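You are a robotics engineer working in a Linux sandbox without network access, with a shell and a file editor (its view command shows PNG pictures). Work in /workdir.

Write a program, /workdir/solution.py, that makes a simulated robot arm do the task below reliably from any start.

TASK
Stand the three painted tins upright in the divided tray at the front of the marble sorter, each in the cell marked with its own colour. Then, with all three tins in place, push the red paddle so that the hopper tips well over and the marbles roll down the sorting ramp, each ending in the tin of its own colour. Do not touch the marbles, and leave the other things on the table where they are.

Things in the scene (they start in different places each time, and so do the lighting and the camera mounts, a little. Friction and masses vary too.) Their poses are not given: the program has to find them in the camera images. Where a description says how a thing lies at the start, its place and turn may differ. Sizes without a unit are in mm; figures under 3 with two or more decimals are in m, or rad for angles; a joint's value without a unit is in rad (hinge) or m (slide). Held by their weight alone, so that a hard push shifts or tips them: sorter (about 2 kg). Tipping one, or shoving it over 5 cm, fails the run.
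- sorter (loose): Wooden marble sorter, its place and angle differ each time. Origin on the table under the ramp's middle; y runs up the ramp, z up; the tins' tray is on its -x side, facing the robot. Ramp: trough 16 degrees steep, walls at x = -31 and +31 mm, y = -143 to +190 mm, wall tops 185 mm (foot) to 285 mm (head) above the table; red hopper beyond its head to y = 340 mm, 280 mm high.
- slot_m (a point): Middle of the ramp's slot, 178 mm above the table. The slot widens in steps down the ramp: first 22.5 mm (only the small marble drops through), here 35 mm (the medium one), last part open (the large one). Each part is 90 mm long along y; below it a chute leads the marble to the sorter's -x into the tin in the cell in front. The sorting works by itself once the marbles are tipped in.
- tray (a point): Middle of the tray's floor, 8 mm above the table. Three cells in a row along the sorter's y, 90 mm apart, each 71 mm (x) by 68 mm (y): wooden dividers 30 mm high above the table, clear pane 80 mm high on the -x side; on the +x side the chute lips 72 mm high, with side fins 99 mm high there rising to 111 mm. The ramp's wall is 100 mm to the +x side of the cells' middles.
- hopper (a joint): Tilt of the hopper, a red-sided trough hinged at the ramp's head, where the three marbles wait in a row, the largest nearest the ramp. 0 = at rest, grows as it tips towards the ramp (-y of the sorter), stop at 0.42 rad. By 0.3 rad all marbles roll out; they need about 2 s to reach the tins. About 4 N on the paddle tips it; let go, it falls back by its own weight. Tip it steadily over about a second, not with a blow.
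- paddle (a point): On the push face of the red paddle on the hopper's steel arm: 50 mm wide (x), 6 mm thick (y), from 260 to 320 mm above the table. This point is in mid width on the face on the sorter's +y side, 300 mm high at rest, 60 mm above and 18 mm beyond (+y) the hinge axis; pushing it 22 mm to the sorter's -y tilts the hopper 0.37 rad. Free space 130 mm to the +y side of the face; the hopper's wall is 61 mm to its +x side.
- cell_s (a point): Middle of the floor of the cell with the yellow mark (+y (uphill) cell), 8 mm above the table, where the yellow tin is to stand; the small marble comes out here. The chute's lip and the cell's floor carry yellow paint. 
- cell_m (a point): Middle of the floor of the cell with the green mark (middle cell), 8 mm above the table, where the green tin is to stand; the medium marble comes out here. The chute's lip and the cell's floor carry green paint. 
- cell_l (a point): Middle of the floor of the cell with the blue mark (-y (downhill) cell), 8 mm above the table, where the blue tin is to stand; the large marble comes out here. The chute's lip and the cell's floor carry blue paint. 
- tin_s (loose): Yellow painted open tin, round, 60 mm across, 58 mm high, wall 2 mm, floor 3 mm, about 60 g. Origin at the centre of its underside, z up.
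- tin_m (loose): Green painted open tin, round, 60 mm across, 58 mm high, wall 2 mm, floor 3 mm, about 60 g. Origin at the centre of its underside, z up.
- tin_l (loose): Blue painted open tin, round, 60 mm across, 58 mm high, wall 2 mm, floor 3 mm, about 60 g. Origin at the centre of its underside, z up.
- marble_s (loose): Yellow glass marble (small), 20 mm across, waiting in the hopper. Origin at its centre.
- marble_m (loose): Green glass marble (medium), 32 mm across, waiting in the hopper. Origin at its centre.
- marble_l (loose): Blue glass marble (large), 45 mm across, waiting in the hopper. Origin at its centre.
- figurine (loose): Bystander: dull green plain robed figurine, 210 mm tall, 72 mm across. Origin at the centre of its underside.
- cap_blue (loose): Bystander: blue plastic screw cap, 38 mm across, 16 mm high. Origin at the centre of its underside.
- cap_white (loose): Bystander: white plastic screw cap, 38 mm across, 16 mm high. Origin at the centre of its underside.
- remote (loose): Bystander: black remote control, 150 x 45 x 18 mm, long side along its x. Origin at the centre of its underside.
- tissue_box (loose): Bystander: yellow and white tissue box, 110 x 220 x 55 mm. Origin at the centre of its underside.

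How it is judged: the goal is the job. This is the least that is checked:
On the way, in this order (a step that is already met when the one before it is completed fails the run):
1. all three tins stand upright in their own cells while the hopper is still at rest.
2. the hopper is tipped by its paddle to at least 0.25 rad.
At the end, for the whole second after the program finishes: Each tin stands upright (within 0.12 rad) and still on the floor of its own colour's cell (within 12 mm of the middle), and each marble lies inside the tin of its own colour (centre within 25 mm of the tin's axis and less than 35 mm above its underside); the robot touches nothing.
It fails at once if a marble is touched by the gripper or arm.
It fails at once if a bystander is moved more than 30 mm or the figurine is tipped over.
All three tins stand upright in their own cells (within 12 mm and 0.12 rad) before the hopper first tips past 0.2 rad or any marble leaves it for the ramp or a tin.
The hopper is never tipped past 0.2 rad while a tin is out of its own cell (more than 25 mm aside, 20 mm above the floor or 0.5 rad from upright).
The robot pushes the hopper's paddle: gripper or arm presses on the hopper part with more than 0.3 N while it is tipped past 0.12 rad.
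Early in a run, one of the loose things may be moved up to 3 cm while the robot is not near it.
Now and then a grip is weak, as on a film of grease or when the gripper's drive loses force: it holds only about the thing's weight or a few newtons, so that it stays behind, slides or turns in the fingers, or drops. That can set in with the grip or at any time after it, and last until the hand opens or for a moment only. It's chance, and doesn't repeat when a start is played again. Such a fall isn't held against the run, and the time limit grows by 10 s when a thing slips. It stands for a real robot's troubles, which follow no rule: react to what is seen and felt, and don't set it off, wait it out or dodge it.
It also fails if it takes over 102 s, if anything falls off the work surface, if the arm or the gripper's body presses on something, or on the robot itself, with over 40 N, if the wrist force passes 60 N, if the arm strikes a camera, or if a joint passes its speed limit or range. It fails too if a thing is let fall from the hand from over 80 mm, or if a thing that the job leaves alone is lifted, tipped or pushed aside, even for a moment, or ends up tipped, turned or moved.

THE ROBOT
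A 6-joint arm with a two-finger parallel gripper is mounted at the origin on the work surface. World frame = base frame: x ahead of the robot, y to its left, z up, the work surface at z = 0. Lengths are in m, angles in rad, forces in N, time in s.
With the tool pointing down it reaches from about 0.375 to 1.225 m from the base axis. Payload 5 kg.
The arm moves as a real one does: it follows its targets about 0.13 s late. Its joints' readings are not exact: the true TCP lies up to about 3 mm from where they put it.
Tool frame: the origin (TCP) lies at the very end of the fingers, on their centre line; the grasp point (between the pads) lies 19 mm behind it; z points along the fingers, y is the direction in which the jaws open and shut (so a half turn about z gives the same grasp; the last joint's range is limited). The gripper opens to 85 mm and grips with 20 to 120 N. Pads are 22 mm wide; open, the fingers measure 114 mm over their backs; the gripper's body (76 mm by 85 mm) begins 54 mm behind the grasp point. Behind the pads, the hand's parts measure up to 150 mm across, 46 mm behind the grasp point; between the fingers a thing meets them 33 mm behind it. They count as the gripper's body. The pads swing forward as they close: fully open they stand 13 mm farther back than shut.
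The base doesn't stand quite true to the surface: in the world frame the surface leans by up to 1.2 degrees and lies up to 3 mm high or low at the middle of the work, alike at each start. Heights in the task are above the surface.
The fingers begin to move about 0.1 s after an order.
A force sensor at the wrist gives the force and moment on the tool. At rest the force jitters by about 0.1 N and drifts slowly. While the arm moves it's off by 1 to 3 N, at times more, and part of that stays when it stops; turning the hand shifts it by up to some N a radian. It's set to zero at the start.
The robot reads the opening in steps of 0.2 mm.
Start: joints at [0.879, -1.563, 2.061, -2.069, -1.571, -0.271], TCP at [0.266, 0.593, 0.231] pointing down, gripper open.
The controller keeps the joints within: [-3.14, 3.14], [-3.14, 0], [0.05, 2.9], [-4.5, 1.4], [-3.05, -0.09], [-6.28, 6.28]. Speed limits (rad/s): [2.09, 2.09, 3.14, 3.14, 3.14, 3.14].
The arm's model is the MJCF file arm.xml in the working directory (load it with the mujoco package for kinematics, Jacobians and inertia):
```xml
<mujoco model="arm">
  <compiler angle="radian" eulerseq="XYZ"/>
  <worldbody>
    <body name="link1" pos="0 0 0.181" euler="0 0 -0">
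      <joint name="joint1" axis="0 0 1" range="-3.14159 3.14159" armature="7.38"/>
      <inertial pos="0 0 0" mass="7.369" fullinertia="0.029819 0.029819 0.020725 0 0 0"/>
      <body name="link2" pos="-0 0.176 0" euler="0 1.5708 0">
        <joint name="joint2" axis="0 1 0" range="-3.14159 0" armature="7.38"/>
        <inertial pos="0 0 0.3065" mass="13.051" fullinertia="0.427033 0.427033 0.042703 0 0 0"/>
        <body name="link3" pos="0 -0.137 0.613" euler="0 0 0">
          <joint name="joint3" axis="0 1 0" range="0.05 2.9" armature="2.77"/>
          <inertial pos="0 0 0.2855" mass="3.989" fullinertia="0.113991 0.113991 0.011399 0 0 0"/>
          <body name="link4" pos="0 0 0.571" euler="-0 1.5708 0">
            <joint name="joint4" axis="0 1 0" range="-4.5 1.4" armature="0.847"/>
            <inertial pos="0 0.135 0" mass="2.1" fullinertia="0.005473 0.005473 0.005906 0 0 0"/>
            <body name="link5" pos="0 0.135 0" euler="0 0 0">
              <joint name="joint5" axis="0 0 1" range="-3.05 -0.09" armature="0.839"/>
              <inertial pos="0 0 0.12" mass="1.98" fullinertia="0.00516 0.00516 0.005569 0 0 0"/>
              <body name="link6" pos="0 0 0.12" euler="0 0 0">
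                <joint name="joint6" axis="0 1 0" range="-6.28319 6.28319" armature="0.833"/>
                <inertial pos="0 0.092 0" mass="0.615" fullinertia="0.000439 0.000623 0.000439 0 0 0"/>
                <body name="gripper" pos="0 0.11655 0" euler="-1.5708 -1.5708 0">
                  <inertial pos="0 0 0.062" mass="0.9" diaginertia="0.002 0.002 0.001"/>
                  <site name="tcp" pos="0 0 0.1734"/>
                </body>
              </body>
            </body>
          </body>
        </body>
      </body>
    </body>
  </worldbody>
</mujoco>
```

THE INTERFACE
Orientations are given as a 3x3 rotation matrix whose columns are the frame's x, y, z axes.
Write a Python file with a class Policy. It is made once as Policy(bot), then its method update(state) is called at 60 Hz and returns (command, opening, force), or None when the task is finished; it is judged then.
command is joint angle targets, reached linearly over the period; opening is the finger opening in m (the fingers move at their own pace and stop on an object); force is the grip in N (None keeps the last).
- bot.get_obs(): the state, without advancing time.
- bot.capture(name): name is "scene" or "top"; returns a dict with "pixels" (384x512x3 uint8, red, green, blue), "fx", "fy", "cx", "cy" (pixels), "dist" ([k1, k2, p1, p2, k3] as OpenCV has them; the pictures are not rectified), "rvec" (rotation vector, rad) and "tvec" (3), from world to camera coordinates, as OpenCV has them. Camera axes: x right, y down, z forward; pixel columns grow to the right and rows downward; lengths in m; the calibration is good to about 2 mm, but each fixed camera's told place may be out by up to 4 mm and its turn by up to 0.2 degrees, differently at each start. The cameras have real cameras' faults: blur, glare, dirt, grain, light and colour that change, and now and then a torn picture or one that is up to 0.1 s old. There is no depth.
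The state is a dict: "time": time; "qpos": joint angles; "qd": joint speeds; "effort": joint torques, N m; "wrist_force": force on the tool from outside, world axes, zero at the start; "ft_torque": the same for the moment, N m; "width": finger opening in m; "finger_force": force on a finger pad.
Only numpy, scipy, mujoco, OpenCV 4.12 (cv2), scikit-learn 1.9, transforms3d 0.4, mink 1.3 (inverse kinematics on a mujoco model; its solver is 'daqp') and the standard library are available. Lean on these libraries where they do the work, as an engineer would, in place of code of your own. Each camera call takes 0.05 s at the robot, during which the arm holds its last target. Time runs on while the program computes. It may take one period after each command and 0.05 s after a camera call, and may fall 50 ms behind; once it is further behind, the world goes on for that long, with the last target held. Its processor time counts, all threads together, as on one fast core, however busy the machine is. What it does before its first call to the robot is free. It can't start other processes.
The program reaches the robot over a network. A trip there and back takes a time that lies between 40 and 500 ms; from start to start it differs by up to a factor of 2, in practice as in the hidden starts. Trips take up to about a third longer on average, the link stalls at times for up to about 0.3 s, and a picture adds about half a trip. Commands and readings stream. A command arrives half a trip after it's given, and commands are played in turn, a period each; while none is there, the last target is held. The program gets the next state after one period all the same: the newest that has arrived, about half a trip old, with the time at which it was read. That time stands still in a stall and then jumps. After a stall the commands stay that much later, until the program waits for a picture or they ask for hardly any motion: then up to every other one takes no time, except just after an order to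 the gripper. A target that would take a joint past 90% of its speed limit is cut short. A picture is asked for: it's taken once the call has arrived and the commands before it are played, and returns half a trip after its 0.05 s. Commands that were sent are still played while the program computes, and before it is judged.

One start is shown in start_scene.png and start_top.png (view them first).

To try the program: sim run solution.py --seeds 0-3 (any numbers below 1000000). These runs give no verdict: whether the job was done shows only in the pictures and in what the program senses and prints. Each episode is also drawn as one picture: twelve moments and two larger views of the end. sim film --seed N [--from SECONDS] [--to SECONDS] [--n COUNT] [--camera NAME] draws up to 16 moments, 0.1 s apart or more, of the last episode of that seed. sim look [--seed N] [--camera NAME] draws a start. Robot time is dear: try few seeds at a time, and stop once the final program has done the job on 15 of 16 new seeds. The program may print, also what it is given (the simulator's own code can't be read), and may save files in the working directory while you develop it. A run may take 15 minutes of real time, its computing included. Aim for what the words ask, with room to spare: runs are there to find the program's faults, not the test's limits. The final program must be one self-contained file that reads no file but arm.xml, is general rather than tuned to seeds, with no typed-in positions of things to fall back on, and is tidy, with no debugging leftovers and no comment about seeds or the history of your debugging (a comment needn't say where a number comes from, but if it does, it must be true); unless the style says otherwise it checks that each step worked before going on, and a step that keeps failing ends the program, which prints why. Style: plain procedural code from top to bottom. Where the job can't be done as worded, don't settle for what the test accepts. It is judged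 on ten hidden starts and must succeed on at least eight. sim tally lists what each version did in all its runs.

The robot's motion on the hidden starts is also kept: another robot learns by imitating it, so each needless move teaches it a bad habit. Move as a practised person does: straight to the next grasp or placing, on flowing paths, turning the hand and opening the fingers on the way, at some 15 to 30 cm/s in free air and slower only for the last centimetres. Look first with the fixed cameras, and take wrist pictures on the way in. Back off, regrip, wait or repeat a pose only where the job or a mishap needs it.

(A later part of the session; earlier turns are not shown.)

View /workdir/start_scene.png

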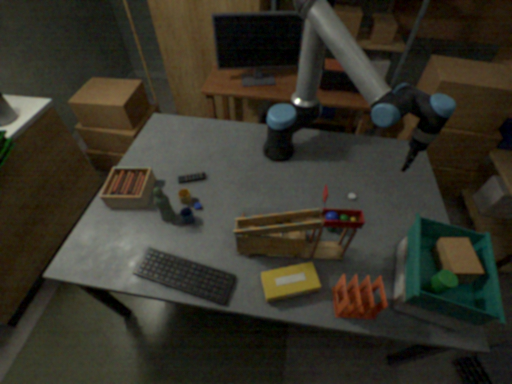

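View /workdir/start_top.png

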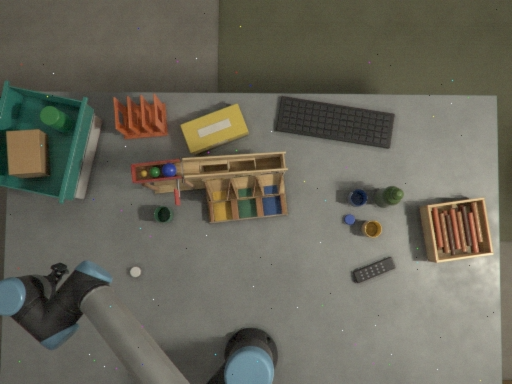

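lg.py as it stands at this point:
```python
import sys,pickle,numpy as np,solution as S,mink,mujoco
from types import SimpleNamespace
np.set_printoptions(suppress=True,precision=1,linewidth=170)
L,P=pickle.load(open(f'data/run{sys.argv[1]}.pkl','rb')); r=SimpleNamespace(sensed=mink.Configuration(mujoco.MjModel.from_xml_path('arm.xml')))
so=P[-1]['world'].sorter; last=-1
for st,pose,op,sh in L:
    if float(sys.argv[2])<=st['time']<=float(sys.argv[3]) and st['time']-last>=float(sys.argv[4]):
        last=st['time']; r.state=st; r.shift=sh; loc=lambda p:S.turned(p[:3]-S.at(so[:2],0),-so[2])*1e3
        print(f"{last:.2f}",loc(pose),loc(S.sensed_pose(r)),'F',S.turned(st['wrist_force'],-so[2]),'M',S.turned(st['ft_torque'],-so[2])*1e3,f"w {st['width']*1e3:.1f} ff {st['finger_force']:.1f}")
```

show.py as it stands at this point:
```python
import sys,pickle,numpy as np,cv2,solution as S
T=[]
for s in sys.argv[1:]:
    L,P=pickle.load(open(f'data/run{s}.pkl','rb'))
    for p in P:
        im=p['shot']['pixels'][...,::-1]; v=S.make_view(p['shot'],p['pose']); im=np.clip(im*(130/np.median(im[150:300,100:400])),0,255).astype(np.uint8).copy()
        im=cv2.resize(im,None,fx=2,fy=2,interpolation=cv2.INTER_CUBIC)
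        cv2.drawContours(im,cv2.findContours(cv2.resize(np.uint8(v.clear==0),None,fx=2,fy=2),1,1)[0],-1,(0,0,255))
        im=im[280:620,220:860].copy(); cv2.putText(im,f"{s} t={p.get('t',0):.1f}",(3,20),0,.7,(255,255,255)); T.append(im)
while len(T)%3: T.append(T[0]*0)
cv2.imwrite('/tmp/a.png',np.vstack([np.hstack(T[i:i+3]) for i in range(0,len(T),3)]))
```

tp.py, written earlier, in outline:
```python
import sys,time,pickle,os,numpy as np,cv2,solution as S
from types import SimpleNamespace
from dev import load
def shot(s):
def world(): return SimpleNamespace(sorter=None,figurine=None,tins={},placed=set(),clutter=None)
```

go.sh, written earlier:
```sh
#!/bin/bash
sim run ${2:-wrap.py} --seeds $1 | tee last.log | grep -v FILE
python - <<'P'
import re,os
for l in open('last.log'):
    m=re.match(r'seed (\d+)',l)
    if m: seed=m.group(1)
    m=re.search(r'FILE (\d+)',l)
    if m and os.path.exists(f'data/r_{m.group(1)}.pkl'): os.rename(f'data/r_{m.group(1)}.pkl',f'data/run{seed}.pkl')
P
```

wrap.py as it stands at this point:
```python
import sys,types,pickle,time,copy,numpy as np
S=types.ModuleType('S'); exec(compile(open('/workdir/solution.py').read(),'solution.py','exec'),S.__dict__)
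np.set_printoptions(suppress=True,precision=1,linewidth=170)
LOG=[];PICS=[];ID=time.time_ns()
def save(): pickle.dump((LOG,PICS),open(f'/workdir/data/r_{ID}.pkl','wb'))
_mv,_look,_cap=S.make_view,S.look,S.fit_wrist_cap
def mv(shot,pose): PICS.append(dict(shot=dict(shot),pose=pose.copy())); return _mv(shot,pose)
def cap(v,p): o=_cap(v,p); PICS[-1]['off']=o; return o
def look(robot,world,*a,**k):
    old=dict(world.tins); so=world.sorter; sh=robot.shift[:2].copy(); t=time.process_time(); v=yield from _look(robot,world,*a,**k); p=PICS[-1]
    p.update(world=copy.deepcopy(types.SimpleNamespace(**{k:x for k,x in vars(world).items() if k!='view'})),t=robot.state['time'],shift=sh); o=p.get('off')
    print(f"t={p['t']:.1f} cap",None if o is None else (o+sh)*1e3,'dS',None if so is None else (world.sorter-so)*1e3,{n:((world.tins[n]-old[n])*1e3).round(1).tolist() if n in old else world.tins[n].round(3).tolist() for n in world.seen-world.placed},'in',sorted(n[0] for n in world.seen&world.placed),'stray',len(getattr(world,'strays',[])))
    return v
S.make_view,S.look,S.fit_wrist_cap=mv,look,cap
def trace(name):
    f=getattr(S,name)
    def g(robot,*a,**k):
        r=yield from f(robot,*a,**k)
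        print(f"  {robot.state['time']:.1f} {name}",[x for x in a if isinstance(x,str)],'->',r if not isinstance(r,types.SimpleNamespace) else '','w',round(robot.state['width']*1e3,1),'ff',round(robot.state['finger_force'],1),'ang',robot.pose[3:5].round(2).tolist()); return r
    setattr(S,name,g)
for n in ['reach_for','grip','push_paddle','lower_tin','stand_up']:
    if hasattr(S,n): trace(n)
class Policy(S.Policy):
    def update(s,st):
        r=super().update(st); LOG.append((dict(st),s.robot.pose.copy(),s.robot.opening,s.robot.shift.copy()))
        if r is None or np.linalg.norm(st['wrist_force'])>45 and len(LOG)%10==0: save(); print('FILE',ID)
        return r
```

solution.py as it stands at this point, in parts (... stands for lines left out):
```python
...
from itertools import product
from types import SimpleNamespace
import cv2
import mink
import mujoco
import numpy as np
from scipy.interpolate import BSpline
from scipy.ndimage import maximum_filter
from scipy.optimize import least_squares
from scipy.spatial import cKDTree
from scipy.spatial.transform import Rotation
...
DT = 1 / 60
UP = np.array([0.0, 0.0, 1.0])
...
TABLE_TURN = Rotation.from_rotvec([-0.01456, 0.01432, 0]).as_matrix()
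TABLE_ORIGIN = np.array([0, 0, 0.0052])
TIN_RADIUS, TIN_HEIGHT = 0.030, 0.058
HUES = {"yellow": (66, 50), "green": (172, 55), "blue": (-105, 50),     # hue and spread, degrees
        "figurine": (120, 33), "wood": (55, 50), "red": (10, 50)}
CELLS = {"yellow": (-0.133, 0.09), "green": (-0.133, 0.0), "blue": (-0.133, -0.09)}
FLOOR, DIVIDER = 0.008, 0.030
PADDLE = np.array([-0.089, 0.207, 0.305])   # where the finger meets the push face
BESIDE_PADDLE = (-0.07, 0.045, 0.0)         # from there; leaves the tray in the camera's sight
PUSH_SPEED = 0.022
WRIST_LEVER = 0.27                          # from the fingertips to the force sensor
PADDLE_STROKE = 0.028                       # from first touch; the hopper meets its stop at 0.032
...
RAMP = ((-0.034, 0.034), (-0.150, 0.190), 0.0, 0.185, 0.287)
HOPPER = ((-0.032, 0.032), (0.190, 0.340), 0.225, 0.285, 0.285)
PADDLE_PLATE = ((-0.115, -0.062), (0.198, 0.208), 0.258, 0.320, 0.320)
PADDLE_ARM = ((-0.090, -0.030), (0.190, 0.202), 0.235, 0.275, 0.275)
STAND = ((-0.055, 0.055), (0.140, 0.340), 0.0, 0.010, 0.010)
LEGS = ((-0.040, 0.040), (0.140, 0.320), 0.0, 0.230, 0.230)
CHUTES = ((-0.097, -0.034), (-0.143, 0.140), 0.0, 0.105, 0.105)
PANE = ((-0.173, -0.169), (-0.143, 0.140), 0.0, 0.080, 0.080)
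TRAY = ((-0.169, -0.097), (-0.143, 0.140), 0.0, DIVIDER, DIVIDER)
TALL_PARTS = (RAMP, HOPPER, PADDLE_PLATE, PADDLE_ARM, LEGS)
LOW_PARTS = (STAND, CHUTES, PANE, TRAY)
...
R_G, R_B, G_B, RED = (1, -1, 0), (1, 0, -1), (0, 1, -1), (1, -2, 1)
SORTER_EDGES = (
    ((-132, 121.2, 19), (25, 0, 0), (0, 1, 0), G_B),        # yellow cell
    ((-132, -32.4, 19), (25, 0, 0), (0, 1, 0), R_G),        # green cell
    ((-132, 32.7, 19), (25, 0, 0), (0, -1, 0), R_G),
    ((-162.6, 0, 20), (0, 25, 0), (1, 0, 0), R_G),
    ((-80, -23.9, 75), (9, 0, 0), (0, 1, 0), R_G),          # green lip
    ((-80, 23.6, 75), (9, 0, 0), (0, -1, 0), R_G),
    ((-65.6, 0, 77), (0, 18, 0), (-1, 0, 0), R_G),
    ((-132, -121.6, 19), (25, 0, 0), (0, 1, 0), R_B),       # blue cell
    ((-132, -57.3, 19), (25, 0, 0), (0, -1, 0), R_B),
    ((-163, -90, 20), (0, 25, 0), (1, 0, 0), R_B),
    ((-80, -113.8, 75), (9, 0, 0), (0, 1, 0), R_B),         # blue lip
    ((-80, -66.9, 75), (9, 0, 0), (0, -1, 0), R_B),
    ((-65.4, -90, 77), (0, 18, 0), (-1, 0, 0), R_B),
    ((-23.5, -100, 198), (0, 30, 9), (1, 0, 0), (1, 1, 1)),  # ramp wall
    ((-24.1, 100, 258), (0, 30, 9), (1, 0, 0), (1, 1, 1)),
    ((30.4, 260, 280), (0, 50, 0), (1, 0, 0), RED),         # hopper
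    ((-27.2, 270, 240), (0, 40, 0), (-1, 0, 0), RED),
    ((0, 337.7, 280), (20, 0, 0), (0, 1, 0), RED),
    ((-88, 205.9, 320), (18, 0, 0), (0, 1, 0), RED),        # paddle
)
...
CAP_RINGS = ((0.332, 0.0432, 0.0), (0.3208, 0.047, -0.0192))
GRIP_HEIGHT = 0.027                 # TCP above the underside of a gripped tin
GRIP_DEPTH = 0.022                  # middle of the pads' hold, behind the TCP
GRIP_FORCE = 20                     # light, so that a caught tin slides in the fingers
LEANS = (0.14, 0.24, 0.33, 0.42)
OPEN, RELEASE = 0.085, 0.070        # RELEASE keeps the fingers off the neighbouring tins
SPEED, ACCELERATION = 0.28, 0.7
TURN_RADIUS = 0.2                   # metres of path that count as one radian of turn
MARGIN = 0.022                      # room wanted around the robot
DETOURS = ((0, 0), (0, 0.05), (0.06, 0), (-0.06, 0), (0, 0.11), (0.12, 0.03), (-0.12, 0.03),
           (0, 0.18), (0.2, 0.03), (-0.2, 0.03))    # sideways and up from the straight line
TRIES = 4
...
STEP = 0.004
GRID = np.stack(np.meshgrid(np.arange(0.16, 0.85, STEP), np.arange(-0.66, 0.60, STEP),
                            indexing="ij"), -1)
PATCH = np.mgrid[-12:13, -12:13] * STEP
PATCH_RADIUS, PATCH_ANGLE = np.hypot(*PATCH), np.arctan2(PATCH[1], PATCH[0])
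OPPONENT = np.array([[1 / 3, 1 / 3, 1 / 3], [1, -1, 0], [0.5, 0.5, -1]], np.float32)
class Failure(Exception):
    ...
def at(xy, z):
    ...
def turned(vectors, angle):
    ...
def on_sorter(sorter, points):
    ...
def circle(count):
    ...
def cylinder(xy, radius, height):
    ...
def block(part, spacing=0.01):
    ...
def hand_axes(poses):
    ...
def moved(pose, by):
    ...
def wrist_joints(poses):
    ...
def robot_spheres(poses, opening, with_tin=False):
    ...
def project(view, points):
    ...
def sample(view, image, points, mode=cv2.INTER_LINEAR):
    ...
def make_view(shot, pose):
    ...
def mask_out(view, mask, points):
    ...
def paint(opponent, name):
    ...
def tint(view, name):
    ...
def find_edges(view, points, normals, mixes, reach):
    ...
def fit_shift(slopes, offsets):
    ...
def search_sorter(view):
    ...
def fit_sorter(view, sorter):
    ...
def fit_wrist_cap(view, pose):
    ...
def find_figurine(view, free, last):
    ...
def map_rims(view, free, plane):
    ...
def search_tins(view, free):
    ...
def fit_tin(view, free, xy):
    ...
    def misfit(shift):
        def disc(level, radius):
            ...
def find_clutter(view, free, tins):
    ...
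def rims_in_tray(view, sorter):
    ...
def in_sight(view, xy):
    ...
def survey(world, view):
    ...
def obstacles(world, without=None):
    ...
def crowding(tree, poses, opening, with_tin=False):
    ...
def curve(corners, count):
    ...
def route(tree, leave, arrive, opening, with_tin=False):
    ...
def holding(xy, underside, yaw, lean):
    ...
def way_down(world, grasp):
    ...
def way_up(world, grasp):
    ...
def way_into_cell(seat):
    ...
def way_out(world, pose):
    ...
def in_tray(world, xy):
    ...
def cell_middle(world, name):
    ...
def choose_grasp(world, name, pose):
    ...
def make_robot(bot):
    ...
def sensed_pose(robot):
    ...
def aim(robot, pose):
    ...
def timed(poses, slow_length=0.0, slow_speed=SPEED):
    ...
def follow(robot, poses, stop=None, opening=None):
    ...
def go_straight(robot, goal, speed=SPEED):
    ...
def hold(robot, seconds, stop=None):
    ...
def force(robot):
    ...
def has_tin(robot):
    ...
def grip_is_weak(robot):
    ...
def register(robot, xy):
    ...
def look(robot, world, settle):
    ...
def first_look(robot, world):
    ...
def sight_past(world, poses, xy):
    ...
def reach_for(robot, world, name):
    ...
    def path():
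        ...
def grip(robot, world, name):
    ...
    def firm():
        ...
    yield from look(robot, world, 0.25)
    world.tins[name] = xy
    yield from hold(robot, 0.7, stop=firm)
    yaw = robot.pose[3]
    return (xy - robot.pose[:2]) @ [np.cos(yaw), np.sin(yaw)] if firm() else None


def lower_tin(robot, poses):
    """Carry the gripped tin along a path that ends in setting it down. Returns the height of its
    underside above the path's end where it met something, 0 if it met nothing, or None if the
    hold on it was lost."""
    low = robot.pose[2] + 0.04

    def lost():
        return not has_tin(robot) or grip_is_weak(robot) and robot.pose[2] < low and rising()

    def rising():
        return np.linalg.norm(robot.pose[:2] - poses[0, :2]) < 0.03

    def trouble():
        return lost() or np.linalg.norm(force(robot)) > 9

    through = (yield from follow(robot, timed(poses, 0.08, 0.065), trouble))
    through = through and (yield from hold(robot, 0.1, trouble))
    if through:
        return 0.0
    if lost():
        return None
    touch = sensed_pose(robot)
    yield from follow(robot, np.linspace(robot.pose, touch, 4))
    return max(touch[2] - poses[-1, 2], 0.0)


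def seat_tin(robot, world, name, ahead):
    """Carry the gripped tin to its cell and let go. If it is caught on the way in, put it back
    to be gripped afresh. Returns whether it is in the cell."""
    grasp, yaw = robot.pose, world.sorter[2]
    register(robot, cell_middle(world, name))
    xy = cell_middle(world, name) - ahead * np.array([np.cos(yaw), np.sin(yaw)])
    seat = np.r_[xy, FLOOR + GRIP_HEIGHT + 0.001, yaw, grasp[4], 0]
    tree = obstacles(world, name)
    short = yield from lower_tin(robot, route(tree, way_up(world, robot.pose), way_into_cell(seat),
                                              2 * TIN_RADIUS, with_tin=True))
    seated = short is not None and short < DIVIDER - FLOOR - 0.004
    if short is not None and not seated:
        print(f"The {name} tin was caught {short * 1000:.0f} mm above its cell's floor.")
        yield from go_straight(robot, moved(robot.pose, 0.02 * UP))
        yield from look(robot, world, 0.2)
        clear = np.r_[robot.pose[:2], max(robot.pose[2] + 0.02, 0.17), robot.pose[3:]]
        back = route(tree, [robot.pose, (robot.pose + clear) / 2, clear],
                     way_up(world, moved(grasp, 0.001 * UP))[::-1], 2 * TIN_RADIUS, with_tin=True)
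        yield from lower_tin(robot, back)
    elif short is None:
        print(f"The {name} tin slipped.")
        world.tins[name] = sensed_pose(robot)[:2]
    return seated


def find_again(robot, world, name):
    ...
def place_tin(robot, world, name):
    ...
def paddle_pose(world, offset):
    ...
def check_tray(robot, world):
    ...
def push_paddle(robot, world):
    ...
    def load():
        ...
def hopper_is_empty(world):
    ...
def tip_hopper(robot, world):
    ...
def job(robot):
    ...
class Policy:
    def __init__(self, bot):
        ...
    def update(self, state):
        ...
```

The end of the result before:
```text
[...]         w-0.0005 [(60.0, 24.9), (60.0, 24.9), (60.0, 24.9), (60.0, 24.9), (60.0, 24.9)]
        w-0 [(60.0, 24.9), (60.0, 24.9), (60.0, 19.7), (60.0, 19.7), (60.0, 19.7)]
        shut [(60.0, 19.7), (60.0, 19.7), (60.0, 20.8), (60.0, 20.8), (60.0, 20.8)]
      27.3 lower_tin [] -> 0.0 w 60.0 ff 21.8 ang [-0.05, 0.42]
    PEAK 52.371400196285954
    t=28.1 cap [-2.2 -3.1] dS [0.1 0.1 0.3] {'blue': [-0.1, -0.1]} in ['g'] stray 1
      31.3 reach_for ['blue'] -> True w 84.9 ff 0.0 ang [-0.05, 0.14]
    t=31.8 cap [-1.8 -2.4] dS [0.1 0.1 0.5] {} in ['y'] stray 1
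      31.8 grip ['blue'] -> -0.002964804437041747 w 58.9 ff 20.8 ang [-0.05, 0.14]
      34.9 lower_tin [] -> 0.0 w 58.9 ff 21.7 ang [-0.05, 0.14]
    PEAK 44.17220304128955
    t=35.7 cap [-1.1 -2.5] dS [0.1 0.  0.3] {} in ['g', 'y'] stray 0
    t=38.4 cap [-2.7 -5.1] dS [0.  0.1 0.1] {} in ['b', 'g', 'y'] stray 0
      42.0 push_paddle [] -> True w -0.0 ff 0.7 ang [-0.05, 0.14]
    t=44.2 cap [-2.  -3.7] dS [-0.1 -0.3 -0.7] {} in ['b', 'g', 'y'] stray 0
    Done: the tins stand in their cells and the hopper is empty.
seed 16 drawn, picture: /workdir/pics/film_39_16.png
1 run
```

```bash
cd /workdir; python - <<'E'
s=open('solution.py').read()
a=s.index('def lower_tin'); b=s.index('def seat_tin')
s=s[:a]+'''def lower_tin(robot, poses):
    """Carry the gripped tin along a path that ends in setting it down. Returns how far above the
    path's end it met something, 0 if it met nothing, or None if the hold on it failed."""
    gripped = robot.state["width"]
    wavered = False

    def lost():
        just_lifted = np.linalg.norm(robot.pose[:3] - poses[0, :3]) < 0.04
        return not has_tin(robot) or just_lifted and grip_is_weak(robot)

    def trouble():
        nonlocal wavered
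        wavered |= (robot.state["finger_force"] < 0.8 * GRIP_FORCE
                    or abs(robot.state["width"] - gripped) > 0.0007)
        return lost() or np.linalg.norm(force(robot)) > 9

    ticks = timed(poses, 0.08, 0.065)
    last = np.linalg.norm(ticks[:, :3] - ticks[-1, :3], axis=1) < 0.034
    through = yield from follow(robot, ticks[~last], trouble)
    if through:
        # A tin whose grip has wavered may hang low in the fingers, so it feels for the floor.
        landing = np.linspace(robot.pose, ticks[-1], 150) if wavered else ticks[last]
        through = yield from follow(robot, [*landing] + [ticks[-1]] * 6, trouble)
    if through:
        return 0.0
    if lost():
        return None
    touch = sensed_pose(robot)
    yield from follow(robot, np.linspace(robot.pose, touch, 4))
    return max(touch[2] - poses[-1, 2], 0.0)


'''+s[b:]
open('solution.py','w').write(s)
s=open('wrap.py').read()
s=s.replace("'stray',len(getattr(world,'strays',[])))","'stray',len(getattr(world,'strays',[])))")
open('wrap.py','w').write(s)
E
for s in 0 11 14 22; do ./go.sh $s; done
```

```text
seed 0: ran (33.02 s, 0.25 s of it while the program computed)
  peaks (forces smoothed over 0.04 s; joint_speed as a share of its limit): {'wrist_N': 6.91, 'joint_speed': 0.47}
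  printed:
    t=0.3 cap None dS None {'green': [0.462, 0.268], 'yellow': [0.407, -0.371], 'blue': [0.571, -0.33]} in [] stray 2
    t=2.5 cap [2.9 2.2] dS [-0. -0.  0.] {'green': [0.1, -0.1], 'yellow': [-0.0, 0.0], 'blue': [-0.0, 0.0]} in [] stray 2
      4.0 reach_for ['green'] -> True w 84.9 ff 0.0 ang [-0.15, 0.14]
    t=4.5 cap [3.1 2.5] dS [0.  0.  0.2] {'yellow': [9.5, 13.0], 'blue': [0.0, -0.1]} in [] stray 2
      4.5 grip ['green'] -> -0.0031190357449630336 w 60.4 ff 20.7 ang [-0.15, 0.14]
      7.9 lower_tin [] -> 0.0 w 60.4 ff 21.9 ang [-0.15, 0.14]
    t=8.3 cap [3.7 2.9] dS [ 0.  -0.   0.1] {'yellow': [-0.0, 0.0], 'blue': [-0.0, -0.0]} in [] stray 2
      11.4 reach_for ['blue'] -> True w 84.9 ff 0.0 ang [-0.41, 0.14]
    t=12.0 cap [3.6 3.2] dS [0.  0.1 0.1] {} in ['g'] stray 2
      12.0 grip ['blue'] -> -0.002927175572773192 w 60.4 ff 21.1 ang [-0.41, 0.14]
      15.3 lower_tin [] -> 0.0 w 60.4 ff 21.8 ang [-0.15, 0.14]
    t=15.7 cap [3.8 3. ] dS [ 0. -0. -0.] {'yellow': [0.0, -0.0]} in ['g'] stray 1
      18.5 reach_for ['yellow'] -> True w 84.9 ff 0.0 ang [0.64, 0.33]
    t=19.0 cap [4.1 3.9] dS [-0.1 -0.  -0.3] {} in ['b', 'g'] stray 1
      19.0 grip ['yellow'] -> -0.007366236503398409 w 60.0 ff 20.4 ang [0.64, 0.33]
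      23.2 lower_tin [] -> 0.0 w 59.9 ff 21.8 ang [-0.15, 0.33]
    t=23.6 cap [3.6 2.3] dS [-0.  -0.  -0.1] {} in ['b', 'g'] stray 0
    t=25.8 cap [2.9 0.5] dS [-0.  -0.  -0.2] {} in ['b', 'g', 'y'] stray 0
      29.5 push_paddle [] -> True w -0.0 ff 0.6 ang [-0.15, 0.14]
    t=31.7 cap [4.9 1.8] dS [-0.1 -0.  -0.5] {} in ['b', 'g', 'y'] stray 0
    Done: the tins stand in their cells and the hopper is empty.
seed 0 drawn, picture: /workdir/pics/film_40_0.png
1 run
seed 11: ran (34.23 s, 0.22 s of it while the program computed)
  peaks (forces smoothed over 0.04 s; joint_speed as a share of its limit): {'wrist_N': 54.81, 'joint_speed': 0.4}
  printed:
    t=0.2 cap None dS None {'blue': [0.32, 0.326], 'yellow': [0.449, -0.208], 'green': [0.342, -0.409]} in [] stray 1
    t=2.1 cap [-6.6 -1.2] dS [-0.   0.  -0.3] {'blue': [0.0, -0.0], 'yellow': [5.7, -21.1], 'green': [0.1, 0.0]} in [] stray 1
      3.7 reach_for ['blue'] -> True w 84.9 ff 0.0 ang [-0.14, 0.14]
    t=4.2 cap [-7.3 -1.9] dS [-0.  0. -0.] {'yellow': [-0.1, 0.2], 'green': [-0.2, -0.2]} in [] stray 2
      4.2 grip ['blue'] -> -0.0027400772830757855 w 60.4 ff 20.7 ang [-0.14, 0.14]
      9.7 lower_tin [] -> 0.005106840574902613 w 58.0 ff 33.2 ang [-0.14, 0.14]
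    t=10.1 cap [-4.7 -0.9] dS [ 0.  -0.   0.2] {'yellow': [0.1, -0.1], 'green': [0.3, 0.0]} in [] stray 0
      12.3 reach_for ['yellow'] -> True w 84.9 ff 0.0 ang [0.38, 0.14]
    t=12.8 cap [-4.1 -1.1] dS [ 0.   0.1 -0. ] {'green': [-1.1, 0.1]} in [] stray 1
      12.8 grip ['yellow'] -> -0.003348195601341755 w 60.4 ff 20.6 ang [0.38, 0.14]
      16.4 lower_tin [] -> 0.0 w 60.4 ff 21.9 ang [-0.14, 0.14]
    t=16.8 cap [-6.4 -0.9] dS [-0.  -0.   0.1] {'green': [-0.0, 0.0]} in [] stray 0
      20.2 reach_for ['green'] -> True w 84.9 ff 0.0 ang [-0.14, 0.14]
    t=20.7 cap [-4.7 -1.3] dS [-0.  -0.  -0.1] {} in ['b', 'y'] stray 0
      20.7 grip ['green'] -> -0.0027016182115299084 w 60.4 ff 20.6 ang [-0.14, 0.14]
      24.4 lower_tin [] -> 0.0 w 60.4 ff 21.9 ang [-0.14, 0.14]
    t=24.8 cap [-5.2 -0.9] dS [-0.  -0.  -0.2] {} in ['b', 'y'] stray 0
    t=27.1 cap [-5.9 -1. ] dS [-0.1  0.  -0.4] {} in ['b', 'g', 'y'] stray 0
      30.8 push_paddle [] -> True w -0.0 ff 0.7 ang [-0.14, 0.14]
    t=32.9 cap [-5.5 -0.8] dS [-0.  -0.1 -0.4] {} in ['b', 'g', 'y'] stray 0
    Done: the tins stand in their cells and the hopper is empty.
seed 11 drawn, picture: /workdir/pics/film_41_11.png
1 run
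seed 14: ran (31.7 s, 0.17 s of it while the program computed)
  peaks (forces smoothed over 0.04 s; joint_speed as a share of its limit): {'wrist_N': 6.06, 'joint_speed': 0.42}
  printed:
    t=0.1 cap None dS None {'yellow': [0.471, -0.248], 'blue': [0.565, -0.383], 'green': [0.499, 0.231]} in [] stray 3
    t=2.5 cap [-4.5  2.7] dS [-0.  0. -0.] {'yellow': [-0.1, 0.0], 'blue': [-0.0, -0.0], 'green': [0.2, 0.1]} in [] stray 3
      3.9 reach_for ['green'] -> True w 84.9 ff 0.0 ang [0.11, 0.33]
    t=4.4 cap [-4.   3.2] dS [0.  0.  0.3] {'yellow': [-0.1, -0.0], 'blue': [-14.6, 4.7]} in [] stray 1
      4.4 grip ['green'] -> -0.007423467599554389 w 60.2 ff 20.9 ang [0.11, 0.33]
      7.8 lower_tin [] -> 0.0 w 60.2 ff 21.8 ang [0.11, 0.33]
    t=8.1 cap [-2.7  3.3] dS [0.  0.1 0.3] {'yellow': [0.0, -0.0], 'blue': [0.2, -0.0]} in [] stray 2
      10.6 reach_for ['yellow'] -> True w 84.9 ff 0.0 ang [0.11, 0.14]
    t=11.0 cap [-2.4  4. ] dS [0.1 0.1 0.4] {'blue': [-0.2, 0.2]} in [] stray 0
      11.0 grip ['yellow'] -> -0.003278554250253962 w 59.1 ff 20.6 ang [0.11, 0.14]
      14.5 lower_tin [] -> 0.0 w 59.1 ff 21.7 ang [0.11, 0.14]
    t=14.8 cap [-3.6  3.6] dS [-0.  -0.   0.3] {'blue': [0.2, -0.1]} in ['g'] stray 1
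      18.1 reach_for ['blue'] -> True w 84.9 ff 0.0 ang [-0.42, 0.14]
    t=18.5 cap [-1.8  3.7] dS [0.1 0.  0.4] {} in ['y'] stray 1
      18.5 grip ['blue'] -> -0.0033548357097421076 w 59.1 ff 21.5 ang [-0.42, 0.14]
      21.8 lower_tin [] -> 0.0 w 59.1 ff 21.7 ang [0.11, 0.14]
    t=22.1 cap [-2.5  4. ] dS [ 0.   0.1 -0.1] {} in ['g', 'y'] stray 0
    t=24.7 cap [-4.1  2.3] dS [-0.1 -0.1 -0.2] {} in ['b', 'g', 'y'] stray 0
      28.3 push_paddle [] -> True w -0.0 ff 0.7 ang [0.11, 0.14]
    t=30.4 cap [-3.5  2.9] dS [-0.1 -0.  -0.2] {} in ['b', 'g', 'y'] stray 0
    Done: the tins stand in their cells and the hopper is empty.
seed 14 drawn, picture: /workdir/pics/film_42_14.png
1 run
seed 22: ran (29.73 s, 0.07 s of it while the program computed)
  peaks (forces smoothed over 0.04 s; joint_speed as a share of its limit): {'wrist_N': 6.27, 'joint_speed': 0.33}
  printed:
    t=0.3 cap None dS None {'blue': [0.374, -0.341], 'yellow': [0.358, 0.324], 'green': [0.517, -0.287]} in [] stray 1
    t=2.1 cap [-1.2 -0.4] dS [ 0.  -0.1 -0.1] {'blue': [0.9, -0.4], 'yellow': [-0.4, -0.0], 'green': [-0.5, 0.1]} in [] stray 1
      3.6 reach_for ['yellow'] -> True w 84.9 ff 0.0 ang [0.04, 0.14]
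    t=4.2 cap [-1.3 -0.3] dS [-0.   0.  -0.2] {'blue': [-1.6, 0.7], 'green': [0.5, -0.0]} in [] stray 1
      4.2 grip ['yellow'] -> -0.0030515275300579837 w 60.4 ff 20.7 ang [0.04, 0.14]
      7.4 lower_tin [] -> 0.0 w 60.4 ff 21.9 ang [0.04, 0.14]
    t=8.0 cap [-0.4  0.3] dS [-0.  -0.   0.2] {'blue': [0.6, -0.2], 'green': [0.0, 0.0]} in [] stray 1
      10.8 reach_for ['green'] -> True w 84.9 ff 0.0 ang [0.04, 0.14]
    t=11.3 cap [-0.3  0.2] dS [0. 0. 0.] {'blue': [-0.3, 0.0]} in [] stray 1
      11.3 grip ['green'] -> -0.002902123778560255 w 60.2 ff 20.7 ang [0.04, 0.14]
      14.5 lower_tin [] -> 0.0 w 60.0 ff 21.8 ang [0.04, 0.14]
    t=14.9 cap [-0.3  0.6] dS [-0.   0.1 -0.2] {'blue': [0.8, -0.3]} in [] stray 1
      17.7 reach_for ['blue'] -> True w 84.9 ff 0.0 ang [0.04, 0.14]
    t=18.2 cap [-0.3  0.4] dS [ 0.  -0.   0.1] {} in [] stray 1
      18.2 grip ['blue'] -> -0.0029170461624186163 w 59.5 ff 20.6 ang [0.04, 0.14]
      21.4 lower_tin [] -> 0.0 w 59.5 ff 21.7 ang [0.04, 0.14]
    t=21.8 cap [-0.5 -0. ] dS [ 0.   0.  -0.1] {} in [] stray 0
    t=24.4 cap [-1.1 -0.6] dS [-0.  -0.   0.1] {} in ['b'] stray 0
    t=24.7 cap [-1.  -0.4] dS [ 0.  -0.1 -0.1] {} in ['b'] stray 0
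    t=25.0 cap [-1.1 -0.4] dS [ 0.1 -0.   0.3] {} in ['b'] stray 0
    The green tin does not stand in its cell.
    t=26.2 cap [-1.1 -0.5] dS [ 0.  -0.1  0.1] {} in ['b'] stray 0
    t=27.1 cap [-1.  -0.7] dS [0. 0. 0.] {} in ['b'] stray 0
    t=28.4 cap [-1.3 -0.6] dS [-0.  -0.  -0.1] {} in ['b'] stray 0
    Stopped: the green tin is not standing anywhere in sight.
seed 22 drawn, picture: /workdir/pics/film_43_22.png
1 run
```

```bash
cd /workdir; python lg.py 11 4.2 10.2 .1; python show.py 22 11
```

View /tmp/a.png

```text
4.21 [-305.4  308.1   27.4] [-305.1  308.2   27.2] F [-1.2 -0.5  5.8] M [-148.4  223.3  -21.1] w 60.4 ff 20.7
4.33 [-305.7  308.1   34.9] [-305.1  308.2   27.2] F [-1.2 -0.4  5.9] M [-219.   222.3  -18.7] w 60.4 ff 20.7
4.44 [-307.5  308.1   51.8] [-305.4  308.1   27.7] F [-0.8  0.6 -1.2] M [ 26.6 298.8  -3.9] w 60.4 ff 21.8
4.57 [-310.4  308.    70.1] [-305.9  307.9   34.1] F [-1.   0.3 -2. ] M [ 29.8 268.    1.1] w 60.4 ff 21.8
4.68 [-309.   300.2   83.7] [-307.4  308.    49. ] F [-0.6  0.3 -1.4] M [ 30.5 268.3  -2.5] w 60.4 ff 21.8
4.80 [-300.8  279.5   95.5] [-309.4  307.7   66.5] F [-1.3  1.7  0.1] M [134.2 323.5  15.9] w 60.4 ff 21.8
4.90 [-290.3  255.3  103.5] [-309.   302.4   79. ] F [-2.4  2.3 -0.7] M [234.7 390.5  21.4] w 60.4 ff 21.8
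5.01 [-277.1  226.2  110.4] [-303.5  287.2   90.8] F [-1.2 -0.3 -0.5] M [194.  363.8  24.8] w 60.4 ff 21.8
5.12 [-263.5  197.   115.8] [-292.7  262.1  101. ] F [-2.6  2.1  1.4] M [ 77.1 296.9  12.1] w 60.4 ff 21.8
5.25 [-249.9  167.7  120.9] [-279.   231.7  109.1] F [-0.8 -0.2  0.2] M [ 42.5 272.    3.4] w 60.8 ff 12.1
5.36 [-236.3  138.5  126. ] [-266.5  204.6  114.5] F [-0.5  1.  -0.9] M [ 28.3 290.    0.8] w 60.8 ff 10.9
5.47 [-224.7  113.4  130.4] [-254.   177.5  119.2] F [-0.9  1.3 -1.8] M [ 25.9 284.2   3.1] w 60.8 ff 10.9
5.58 [-211.1   84.2  135.5] [-240.4  148.3  124.3] F [-0.8  0.2  0.2] M [ 28.2 272.7   4.1] w 60.8 ff 10.9
5.69 [-197.5   54.9  140.6] [-227.8  121.2  129.1] F [-1.2 -1.5 -2.4] M [ 33.  286.7  -0.3] w 60.8 ff 10.9
5.80 [-185.8   29.8  145. ] [-215.2   94.1  133.8] F [-0.4 -1.7 -1.3] M [ 29.7 279.6   2.9] w 60.8 ff 10.9
5.91 [-172.2    0.6  150.1] [-202.6   66.9  138.6] F [ 0.   2.4 -1. ] M [ 26.6 275.9   5.2] w 60.8 ff 10.9
6.01 [-160.5  -24.6  153.6] [-190.9   41.9  142.9] F [-0.4  0.2 -2.2] M [ 33.5 283.7   7.6] w 60.8 ff 10.9
6.12 [-148.8  -49.9  155.3] [-178.3   14.7  147.7] F [-0.4  0.1  0.7] M [ 27.2 284.6   1.9] w 60.8 ff 10.9
6.22 [-138.8  -71.3  153.9] [-166.6  -10.4  151.6] F [-0.6  0.9  0. ] M [ 25.8 269.6   1.5] w 60.8 ff 10.9
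6.33 [-131.6  -86.9  146.9] [-152.9  -39.8  154.5] F [ 0.4 -1.8 -1.7] M [-28.3 246.9  -4.3] w 60.8 ff 10.9
6.45 [-130.1  -90.   134.1] [-140.9  -65.7  153.9] F [-1.2 -1.3 -0.7] M [-119.8  196.1  -16.4] w 60.8 ff 10.9
6.56 [-130.1  -90.   118.6] [-133.5  -82.1  148.6] F [-0.  -1.1  0.3] M [-180.2  173.7  -19.6] w 60.8 ff 10.9
6.67 [-130.1  -90.   110.3] [-130.5  -88.6  138.1] F [-0.8  0.  -0.1] M [-67.3 207.4  -4.2] w 58.0 ff 29.5
6.78 [-130.1  -90.   103.8] [-130.2  -89.8  124.4] F [-0.1  0.8 -1.4] M [  8.1 279.7  -1.3] w 58.0 ff 29.5
6.88 [-130.1  -90.    97.3] [-130.2  -90.   114.4] F [-0.3  0.2  0.1] M [ 32.4 289.    2.5] w 58.0 ff 29.5
7.00 [-130.1  -90.    89.7] [-130.1  -90.   106.3] F [-0.6  0.6 -0.3] M [ 29.7 277.9   2. ] w 58.0 ff 29.5
7.11 [-130.1  -90.    82.1] [-130.1  -90.    99.2] F [-1.3  0.1 -0.4] M [ 23.3 280.9   1.6] w 58.0 ff 29.5
7.23 [-130.1  -90.    74.6] [-130.1  -90.    91.1] F [-0.8  0.6 -0.8] M [ 22.6 276.6   2.2] w 58.0 ff 29.5
7.33 [-130.1  -90.    70. ] [-130.1  -90.    84.6] F [-1.2  0.  -1.2] M [ 23.7 271.9  -3. ] w 58.0 ff 29.5
7.44 [-130.1  -90.    68.4] [-130.1  -90.    77.6] F [-1.5 -0.  -0.4] M [ 23.7 280.8  -3.8] w 58.0 ff 29.5
7.55 [-130.1  -90.    67. ] [-130.2  -90.    71.7] F [-1.3  0.1 -0.8] M [ 30.2 291.2  -3.5] w 58.0 ff 29.5
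7.66 [-130.1  -90.    65.4] [-130.2  -90.    69.2] F [-0.9  0.6 -0.1] M [ 26.2 274.3  -4.1] w 58.0 ff 29.5
7.77 [-130.1  -90.    64. ] [-130.2  -90.    67.5] F [-0.6 -0.2 -0.3] M [ 18.1 277.5  -3.3] w 58.0 ff 29.5
7.88 [-130.1  -90.    62.4] [-130.1  -90.    66. ] F [-0.7  0.  -0.3] M [ 23.8 287.7   0.2] w 58.0 ff 29.5
7.98 [-130.1  -90.    61. ] [-130.1  -90.    64.5] F [-0.8  0.6 -0.4] M [ 24.1 269.6   1.7] w 58.0 ff 29.5
8.10 [-130.1  -90.    59.4] [-130.1  -90.    62.9] F [-0.6  0.4 -0.3] M [ 27.8 277.6   1.6] w 58.0 ff 29.5
8.22 [-130.1  -90.    57.8] [-130.1  -90.    61.3] F [-0.6  0.2 -0.1] M [ 26.4 283.2  -0.3] w 58.0 ff 29.5
8.32 [-130.1  -90.    56.4] [-130.2  -90.    59.9] F [-0.5 -0.2 -0.2] M [ 35.4 286.3   1.3] w 58.0 ff 29.5
8.43 [-130.1  -90.    54.6] [-130.1  -90.    58.3] F [-1.2 -0.1 -0.5] M [ 27.2 273.   -0.7] w 58.0 ff 29.5
8.54 [-130.1  -90.    53.2] [-130.2  -90.    56.8] F [-0.8 -0.1 -1.1] M [ 24.6 274.3   6.4] w 58.0 ff 29.5
8.65 [-130.1  -90.    51.8] [-130.1  -90.    55.3] F [-0.8  0.3 -0.5] M [ 30.  287.9  -0.5] w 58.0 ff 29.5
8.78 [-130.1  -90.    50. ] [-130.1  -90.    53.6] F [-0.9  0.3 -0.4] M [ 32.6 275.8  -2. ] w 58.0 ff 29.5
8.89 [-130.1  -90.    48.4] [-130.1  -90.    52. ] F [-0.9  0.1 -0.2] M [ 20.6 275.7  -0.5] w 58.0 ff 29.5
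9.01 [-130.1  -90.    46.8] [-130.2  -90.    50.4] F [-0.8 -0.2 -0.5] M [ 21.7 279.7   3.6] w 58.0 ff 29.5
9.12 [-130.1  -90.    45.2] [-130.1  -90.    48.8] F [-1.  -0.7 -0.3] M [ 23.7 277.    2.2] w 58.0 ff 29.5
9.25 [-130.1  -90.    43.6] [-130.1  -90.    47.1] F [-0.8 -0.2 -0.4] M [ 30.2 274.9  -1.6] w 58.0 ff 29.5
9.36 [-130.1  -90.    42. ] [-130.1  -90.    45.6] F [-0.8  0.5 -0.7] M [ 28.6 276.3   2.1] w 58.0 ff 29.5
9.48 [-130.1  -90.    40.4] [-130.1  -90.    43.9] F [-0.9  0.5 -0.8] M [ 26.2 274.6  -3.4] w 58.0 ff 29.5
9.59 [-130.1  -90.    38.8] [-130.2  -90.    42.4] F [-0.9  0.3 -0.4] M [ 22.5 266.2   6.2] w 58.0 ff 29.5
9.70 [-130.1  -90.    38.9] [-130.   -90.1   41. ] F [-4.4  2.2 20.1] M [731.6 653.8  60.2] w 58.0 ff 31.9
9.80 [-130.1  -90.    41.1] [-128.6  -90.7   40.8] F [-9.3  4.7 47.1] M [1707.7 1013.5  134.2] w 58.0 ff 35.1
10.14 [-127.8  -88.9   41.8] [-127.8  -88.9   41.1] F [-0.8  0.7  0.4] M [ 17.2 261.4   1.2] w 69.9 ff 0.0
```

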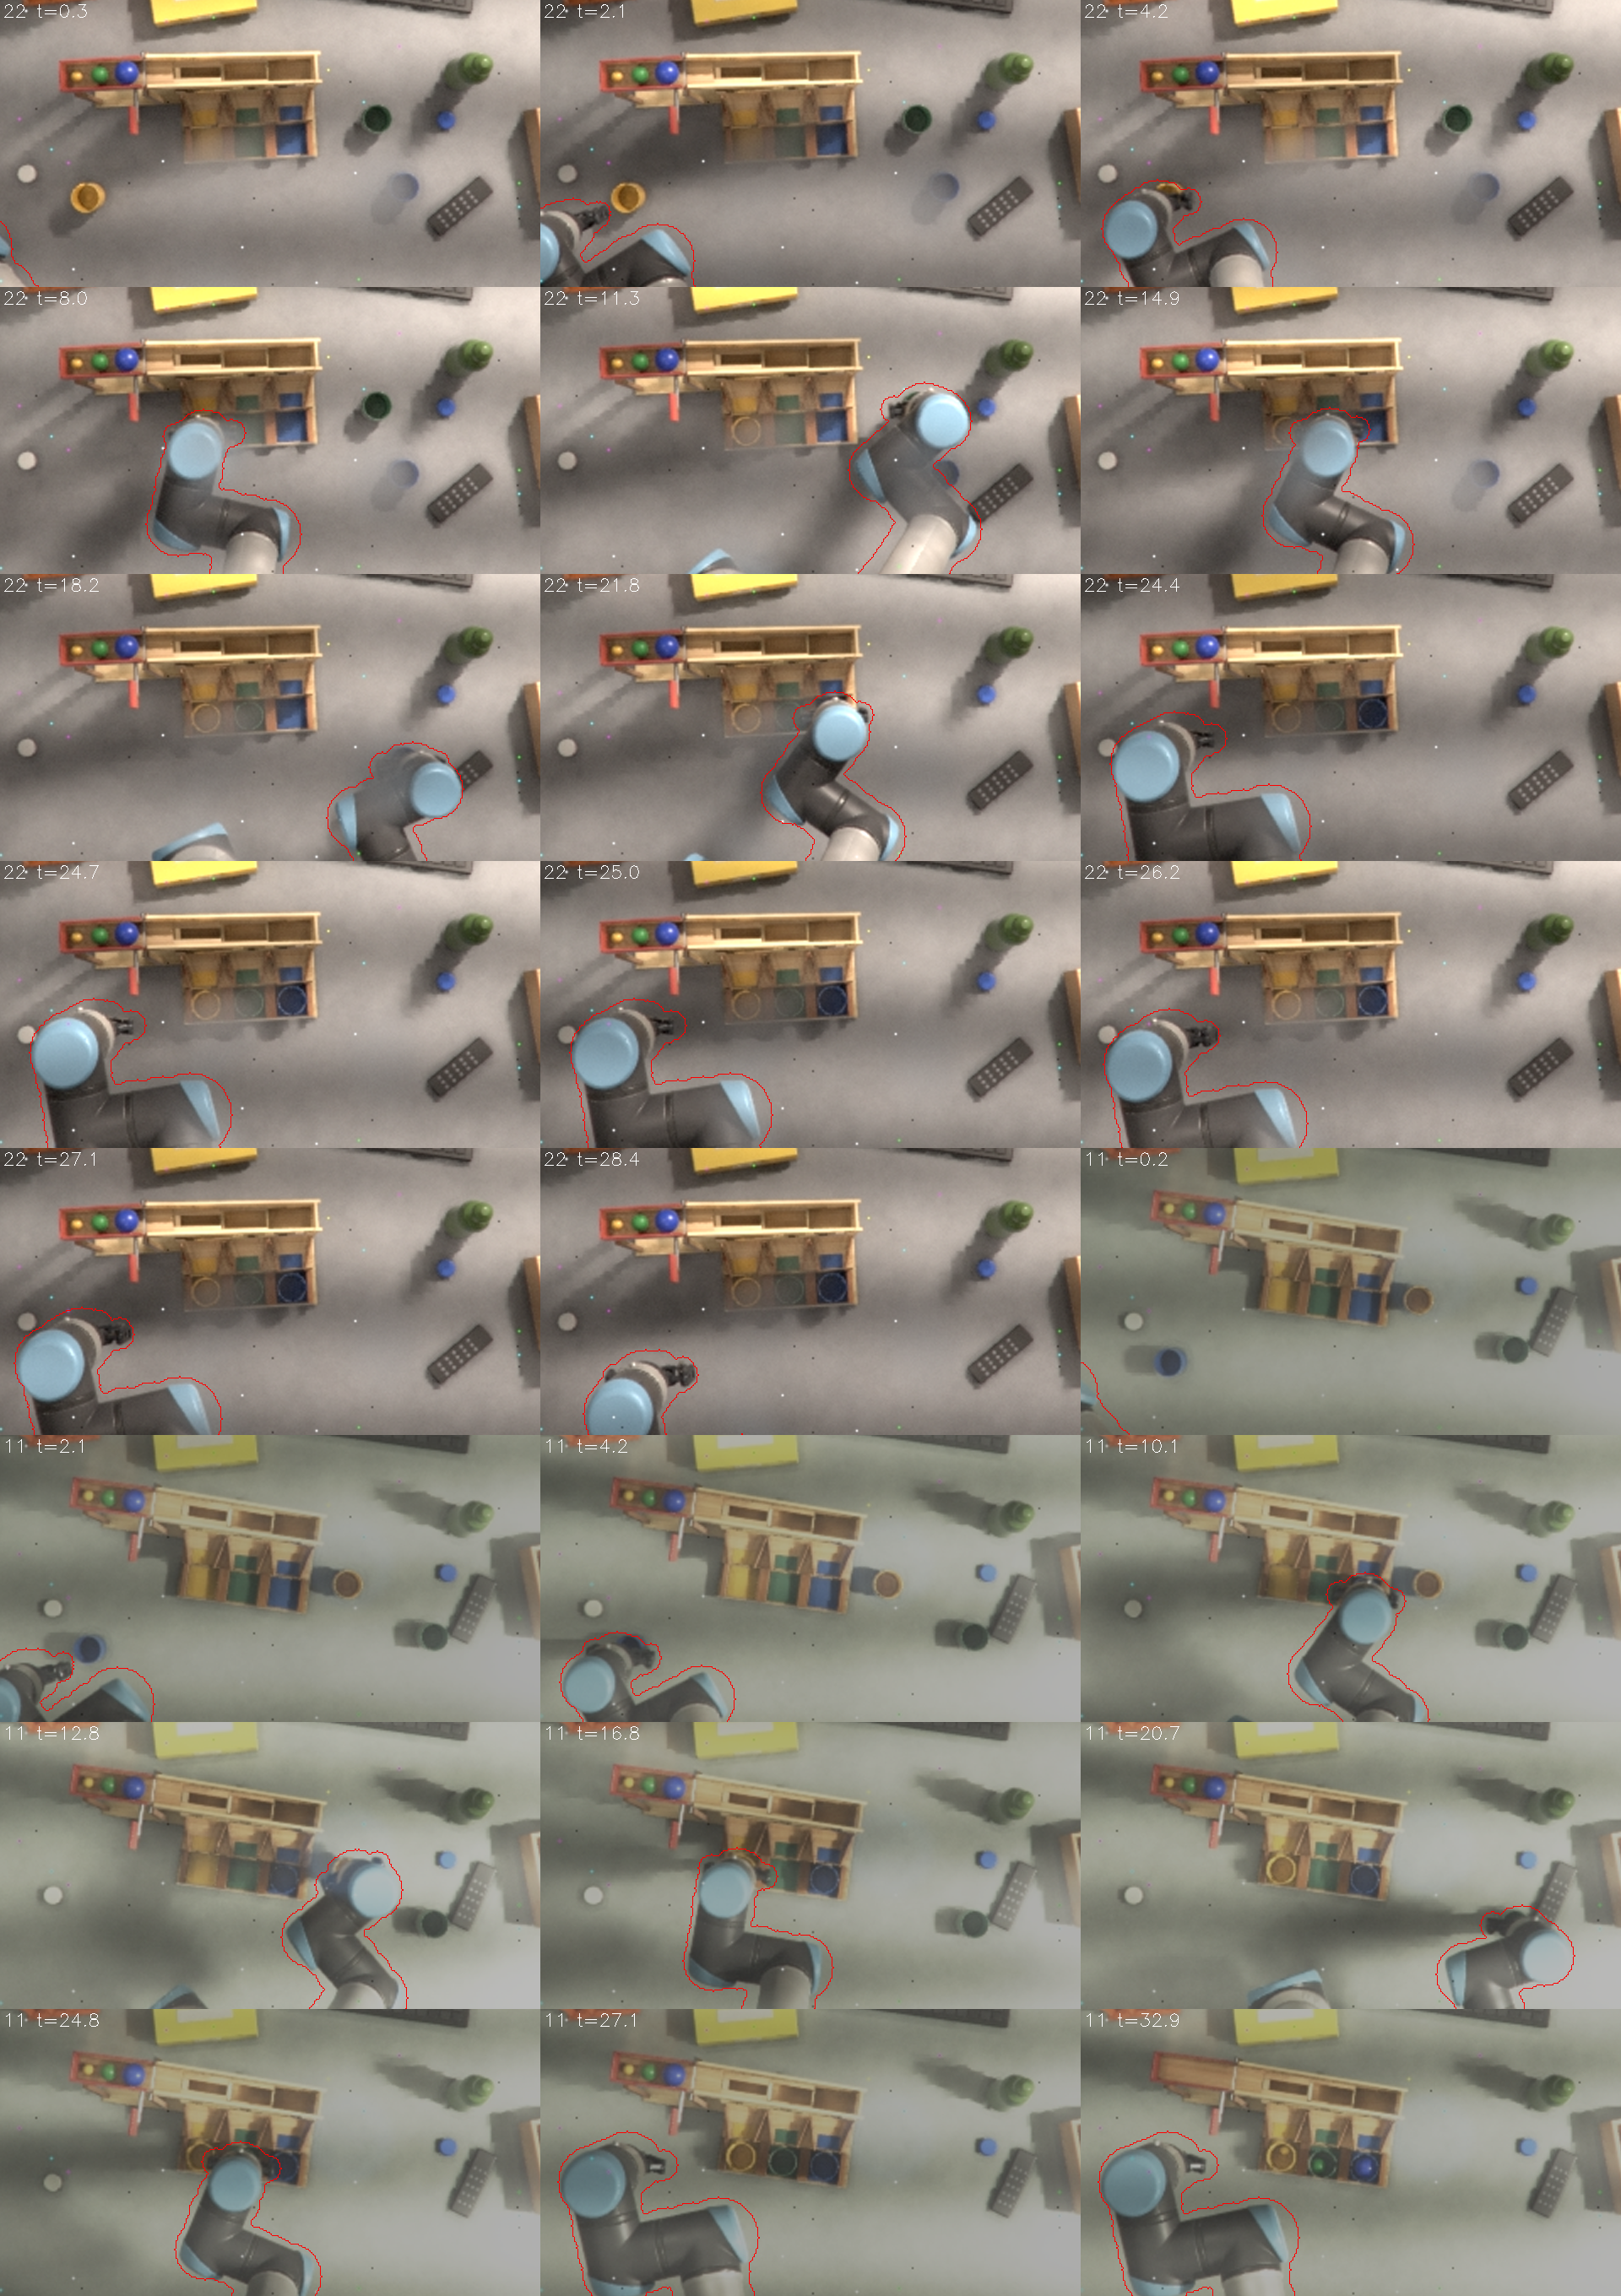

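```bash
cd /workdir; cat > t7.py <<'E'
import pickle,glob,numpy as np,cv2,solution as S
from scipy.ndimage import maximum_filter
np.set_printoptions(precision=2,suppress=True,linewidth=150)
def rimmap(v,so):
    grid=np.moveaxis(np.mgrid[-.151:-.114:.003,-.135:.136:.003],0,-1); c=S.on_sorter(so,S.at(grid,.066))
    sp=S.turned(S.at(S.circle(24),0),so[2]); L=v.opponent[...,0].copy()
    i,r,o=(S.sample(v,L,c.reshape(-1,1,3)+q*sp,cv2.INTER_CUBIC) for q in (.0235,.0287,.034))
    diag=np.abs(S.circle(24)).min(1)>.4
    d=np.c_[r-i,(r-o)[:,diag]]; sc=np.sqrt((d**2).mean(1,keepdims=True))
    A=np.tanh(d/(.4*sc+1e-4)); 
    return grid.reshape(-1,2),np.c_[A.mean(1),np.minimum(A[:,:24].mean(1),A[:,24:].mean(1))],c.reshape(-1,3)
F=[];E=[];O=[]
def do(v,w,tag):
    g,s,c=rimmap(v,w.sorter); far=np.ones(len(g),bool)
    for n,xy in S.CELLS.items():
        k=np.linalg.norm(g-xy,axis=1)<.009; vis=S.in_sight(v,S.cell_middle(w,n))
        if n in w.placed or not vis: far&=np.linalg.norm(g-xy,axis=1)>.055
        if vis: (F if n in w.placed else E).append((*s[k].max(0),tag,n))
    if far.any(): O.append(s[far].max(0))
for f in sorted(glob.glob('data/run*.pkl')):
    for p in pickle.load(open(f,'rb'))[1]:
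        if 'world' in p and not (f.endswith('22.pkl') and p['t']>26): do(S.make_view(p['shot'],p['pose']),p['world'],f"{f[8:-4]}@{p['t']:.0f}")
import tp
for s,w in pickle.load(open('data/W.pk','rb')).items():
    if w.sorter is not None: do(S.make_view(tp.shot(s),tp.START),w,s)
q=[0,2,10,50,90,98,100]
for n,X in (('full',F),('empty',E),('other',O)): print(n,len(X),np.percentile([x[:2] for x in X],q,axis=0).T)
print(sorted(F)[:6]); print(sorted(E,key=lambda e:-e[1])[:4])
E
OMP_NUM_THREADS=1 python t7.py
```

```text
full 62 [[0.68 0.68 0.72 0.86 0.91 0.93 0.94]
 [0.3  0.45 0.57 0.81 0.89 0.91 0.91]]
empty 678 [[-0.17 -0.11 -0.05  0.04  0.14  0.2   0.35]
 [-0.62 -0.46 -0.32 -0.04  0.06  0.13  0.33]]
other 236 [[0.22 0.3  0.34 0.39 0.46 0.52 0.59]
 [0.13 0.17 0.2  0.27 0.36 0.39 0.46]]
[(np.float32(0.6815401), np.float32(0.58765155), '22@25', 'green'), (np.float32(0.6826191), np.float32(0.6474171), '14@11', 'green'), (np.float32(0.6866041), np.float32(0.57068896), '7@11', 'yellow'), (np.float32(0.7103269), np.float32(0.5722077), '16@18', 'green'), (np.float32(0.71769685), np.float32(0.7050808), '11@13', 'blue'), (np.float32(0.7236515), np.float32(0.61450166), '16@38', 'green')]
[(np.float32(0.34509635), np.float32(0.33398664), 65, 'blue'), (np.float32(0.32949126), np.float32(0.29177916), 134, 'blue'), (np.float32(0.2797638), np.float32(0.2348224), 151, 'yellow'), (np.float32(0.262424), np.float32(0.23478828), 115, 'green')]
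```

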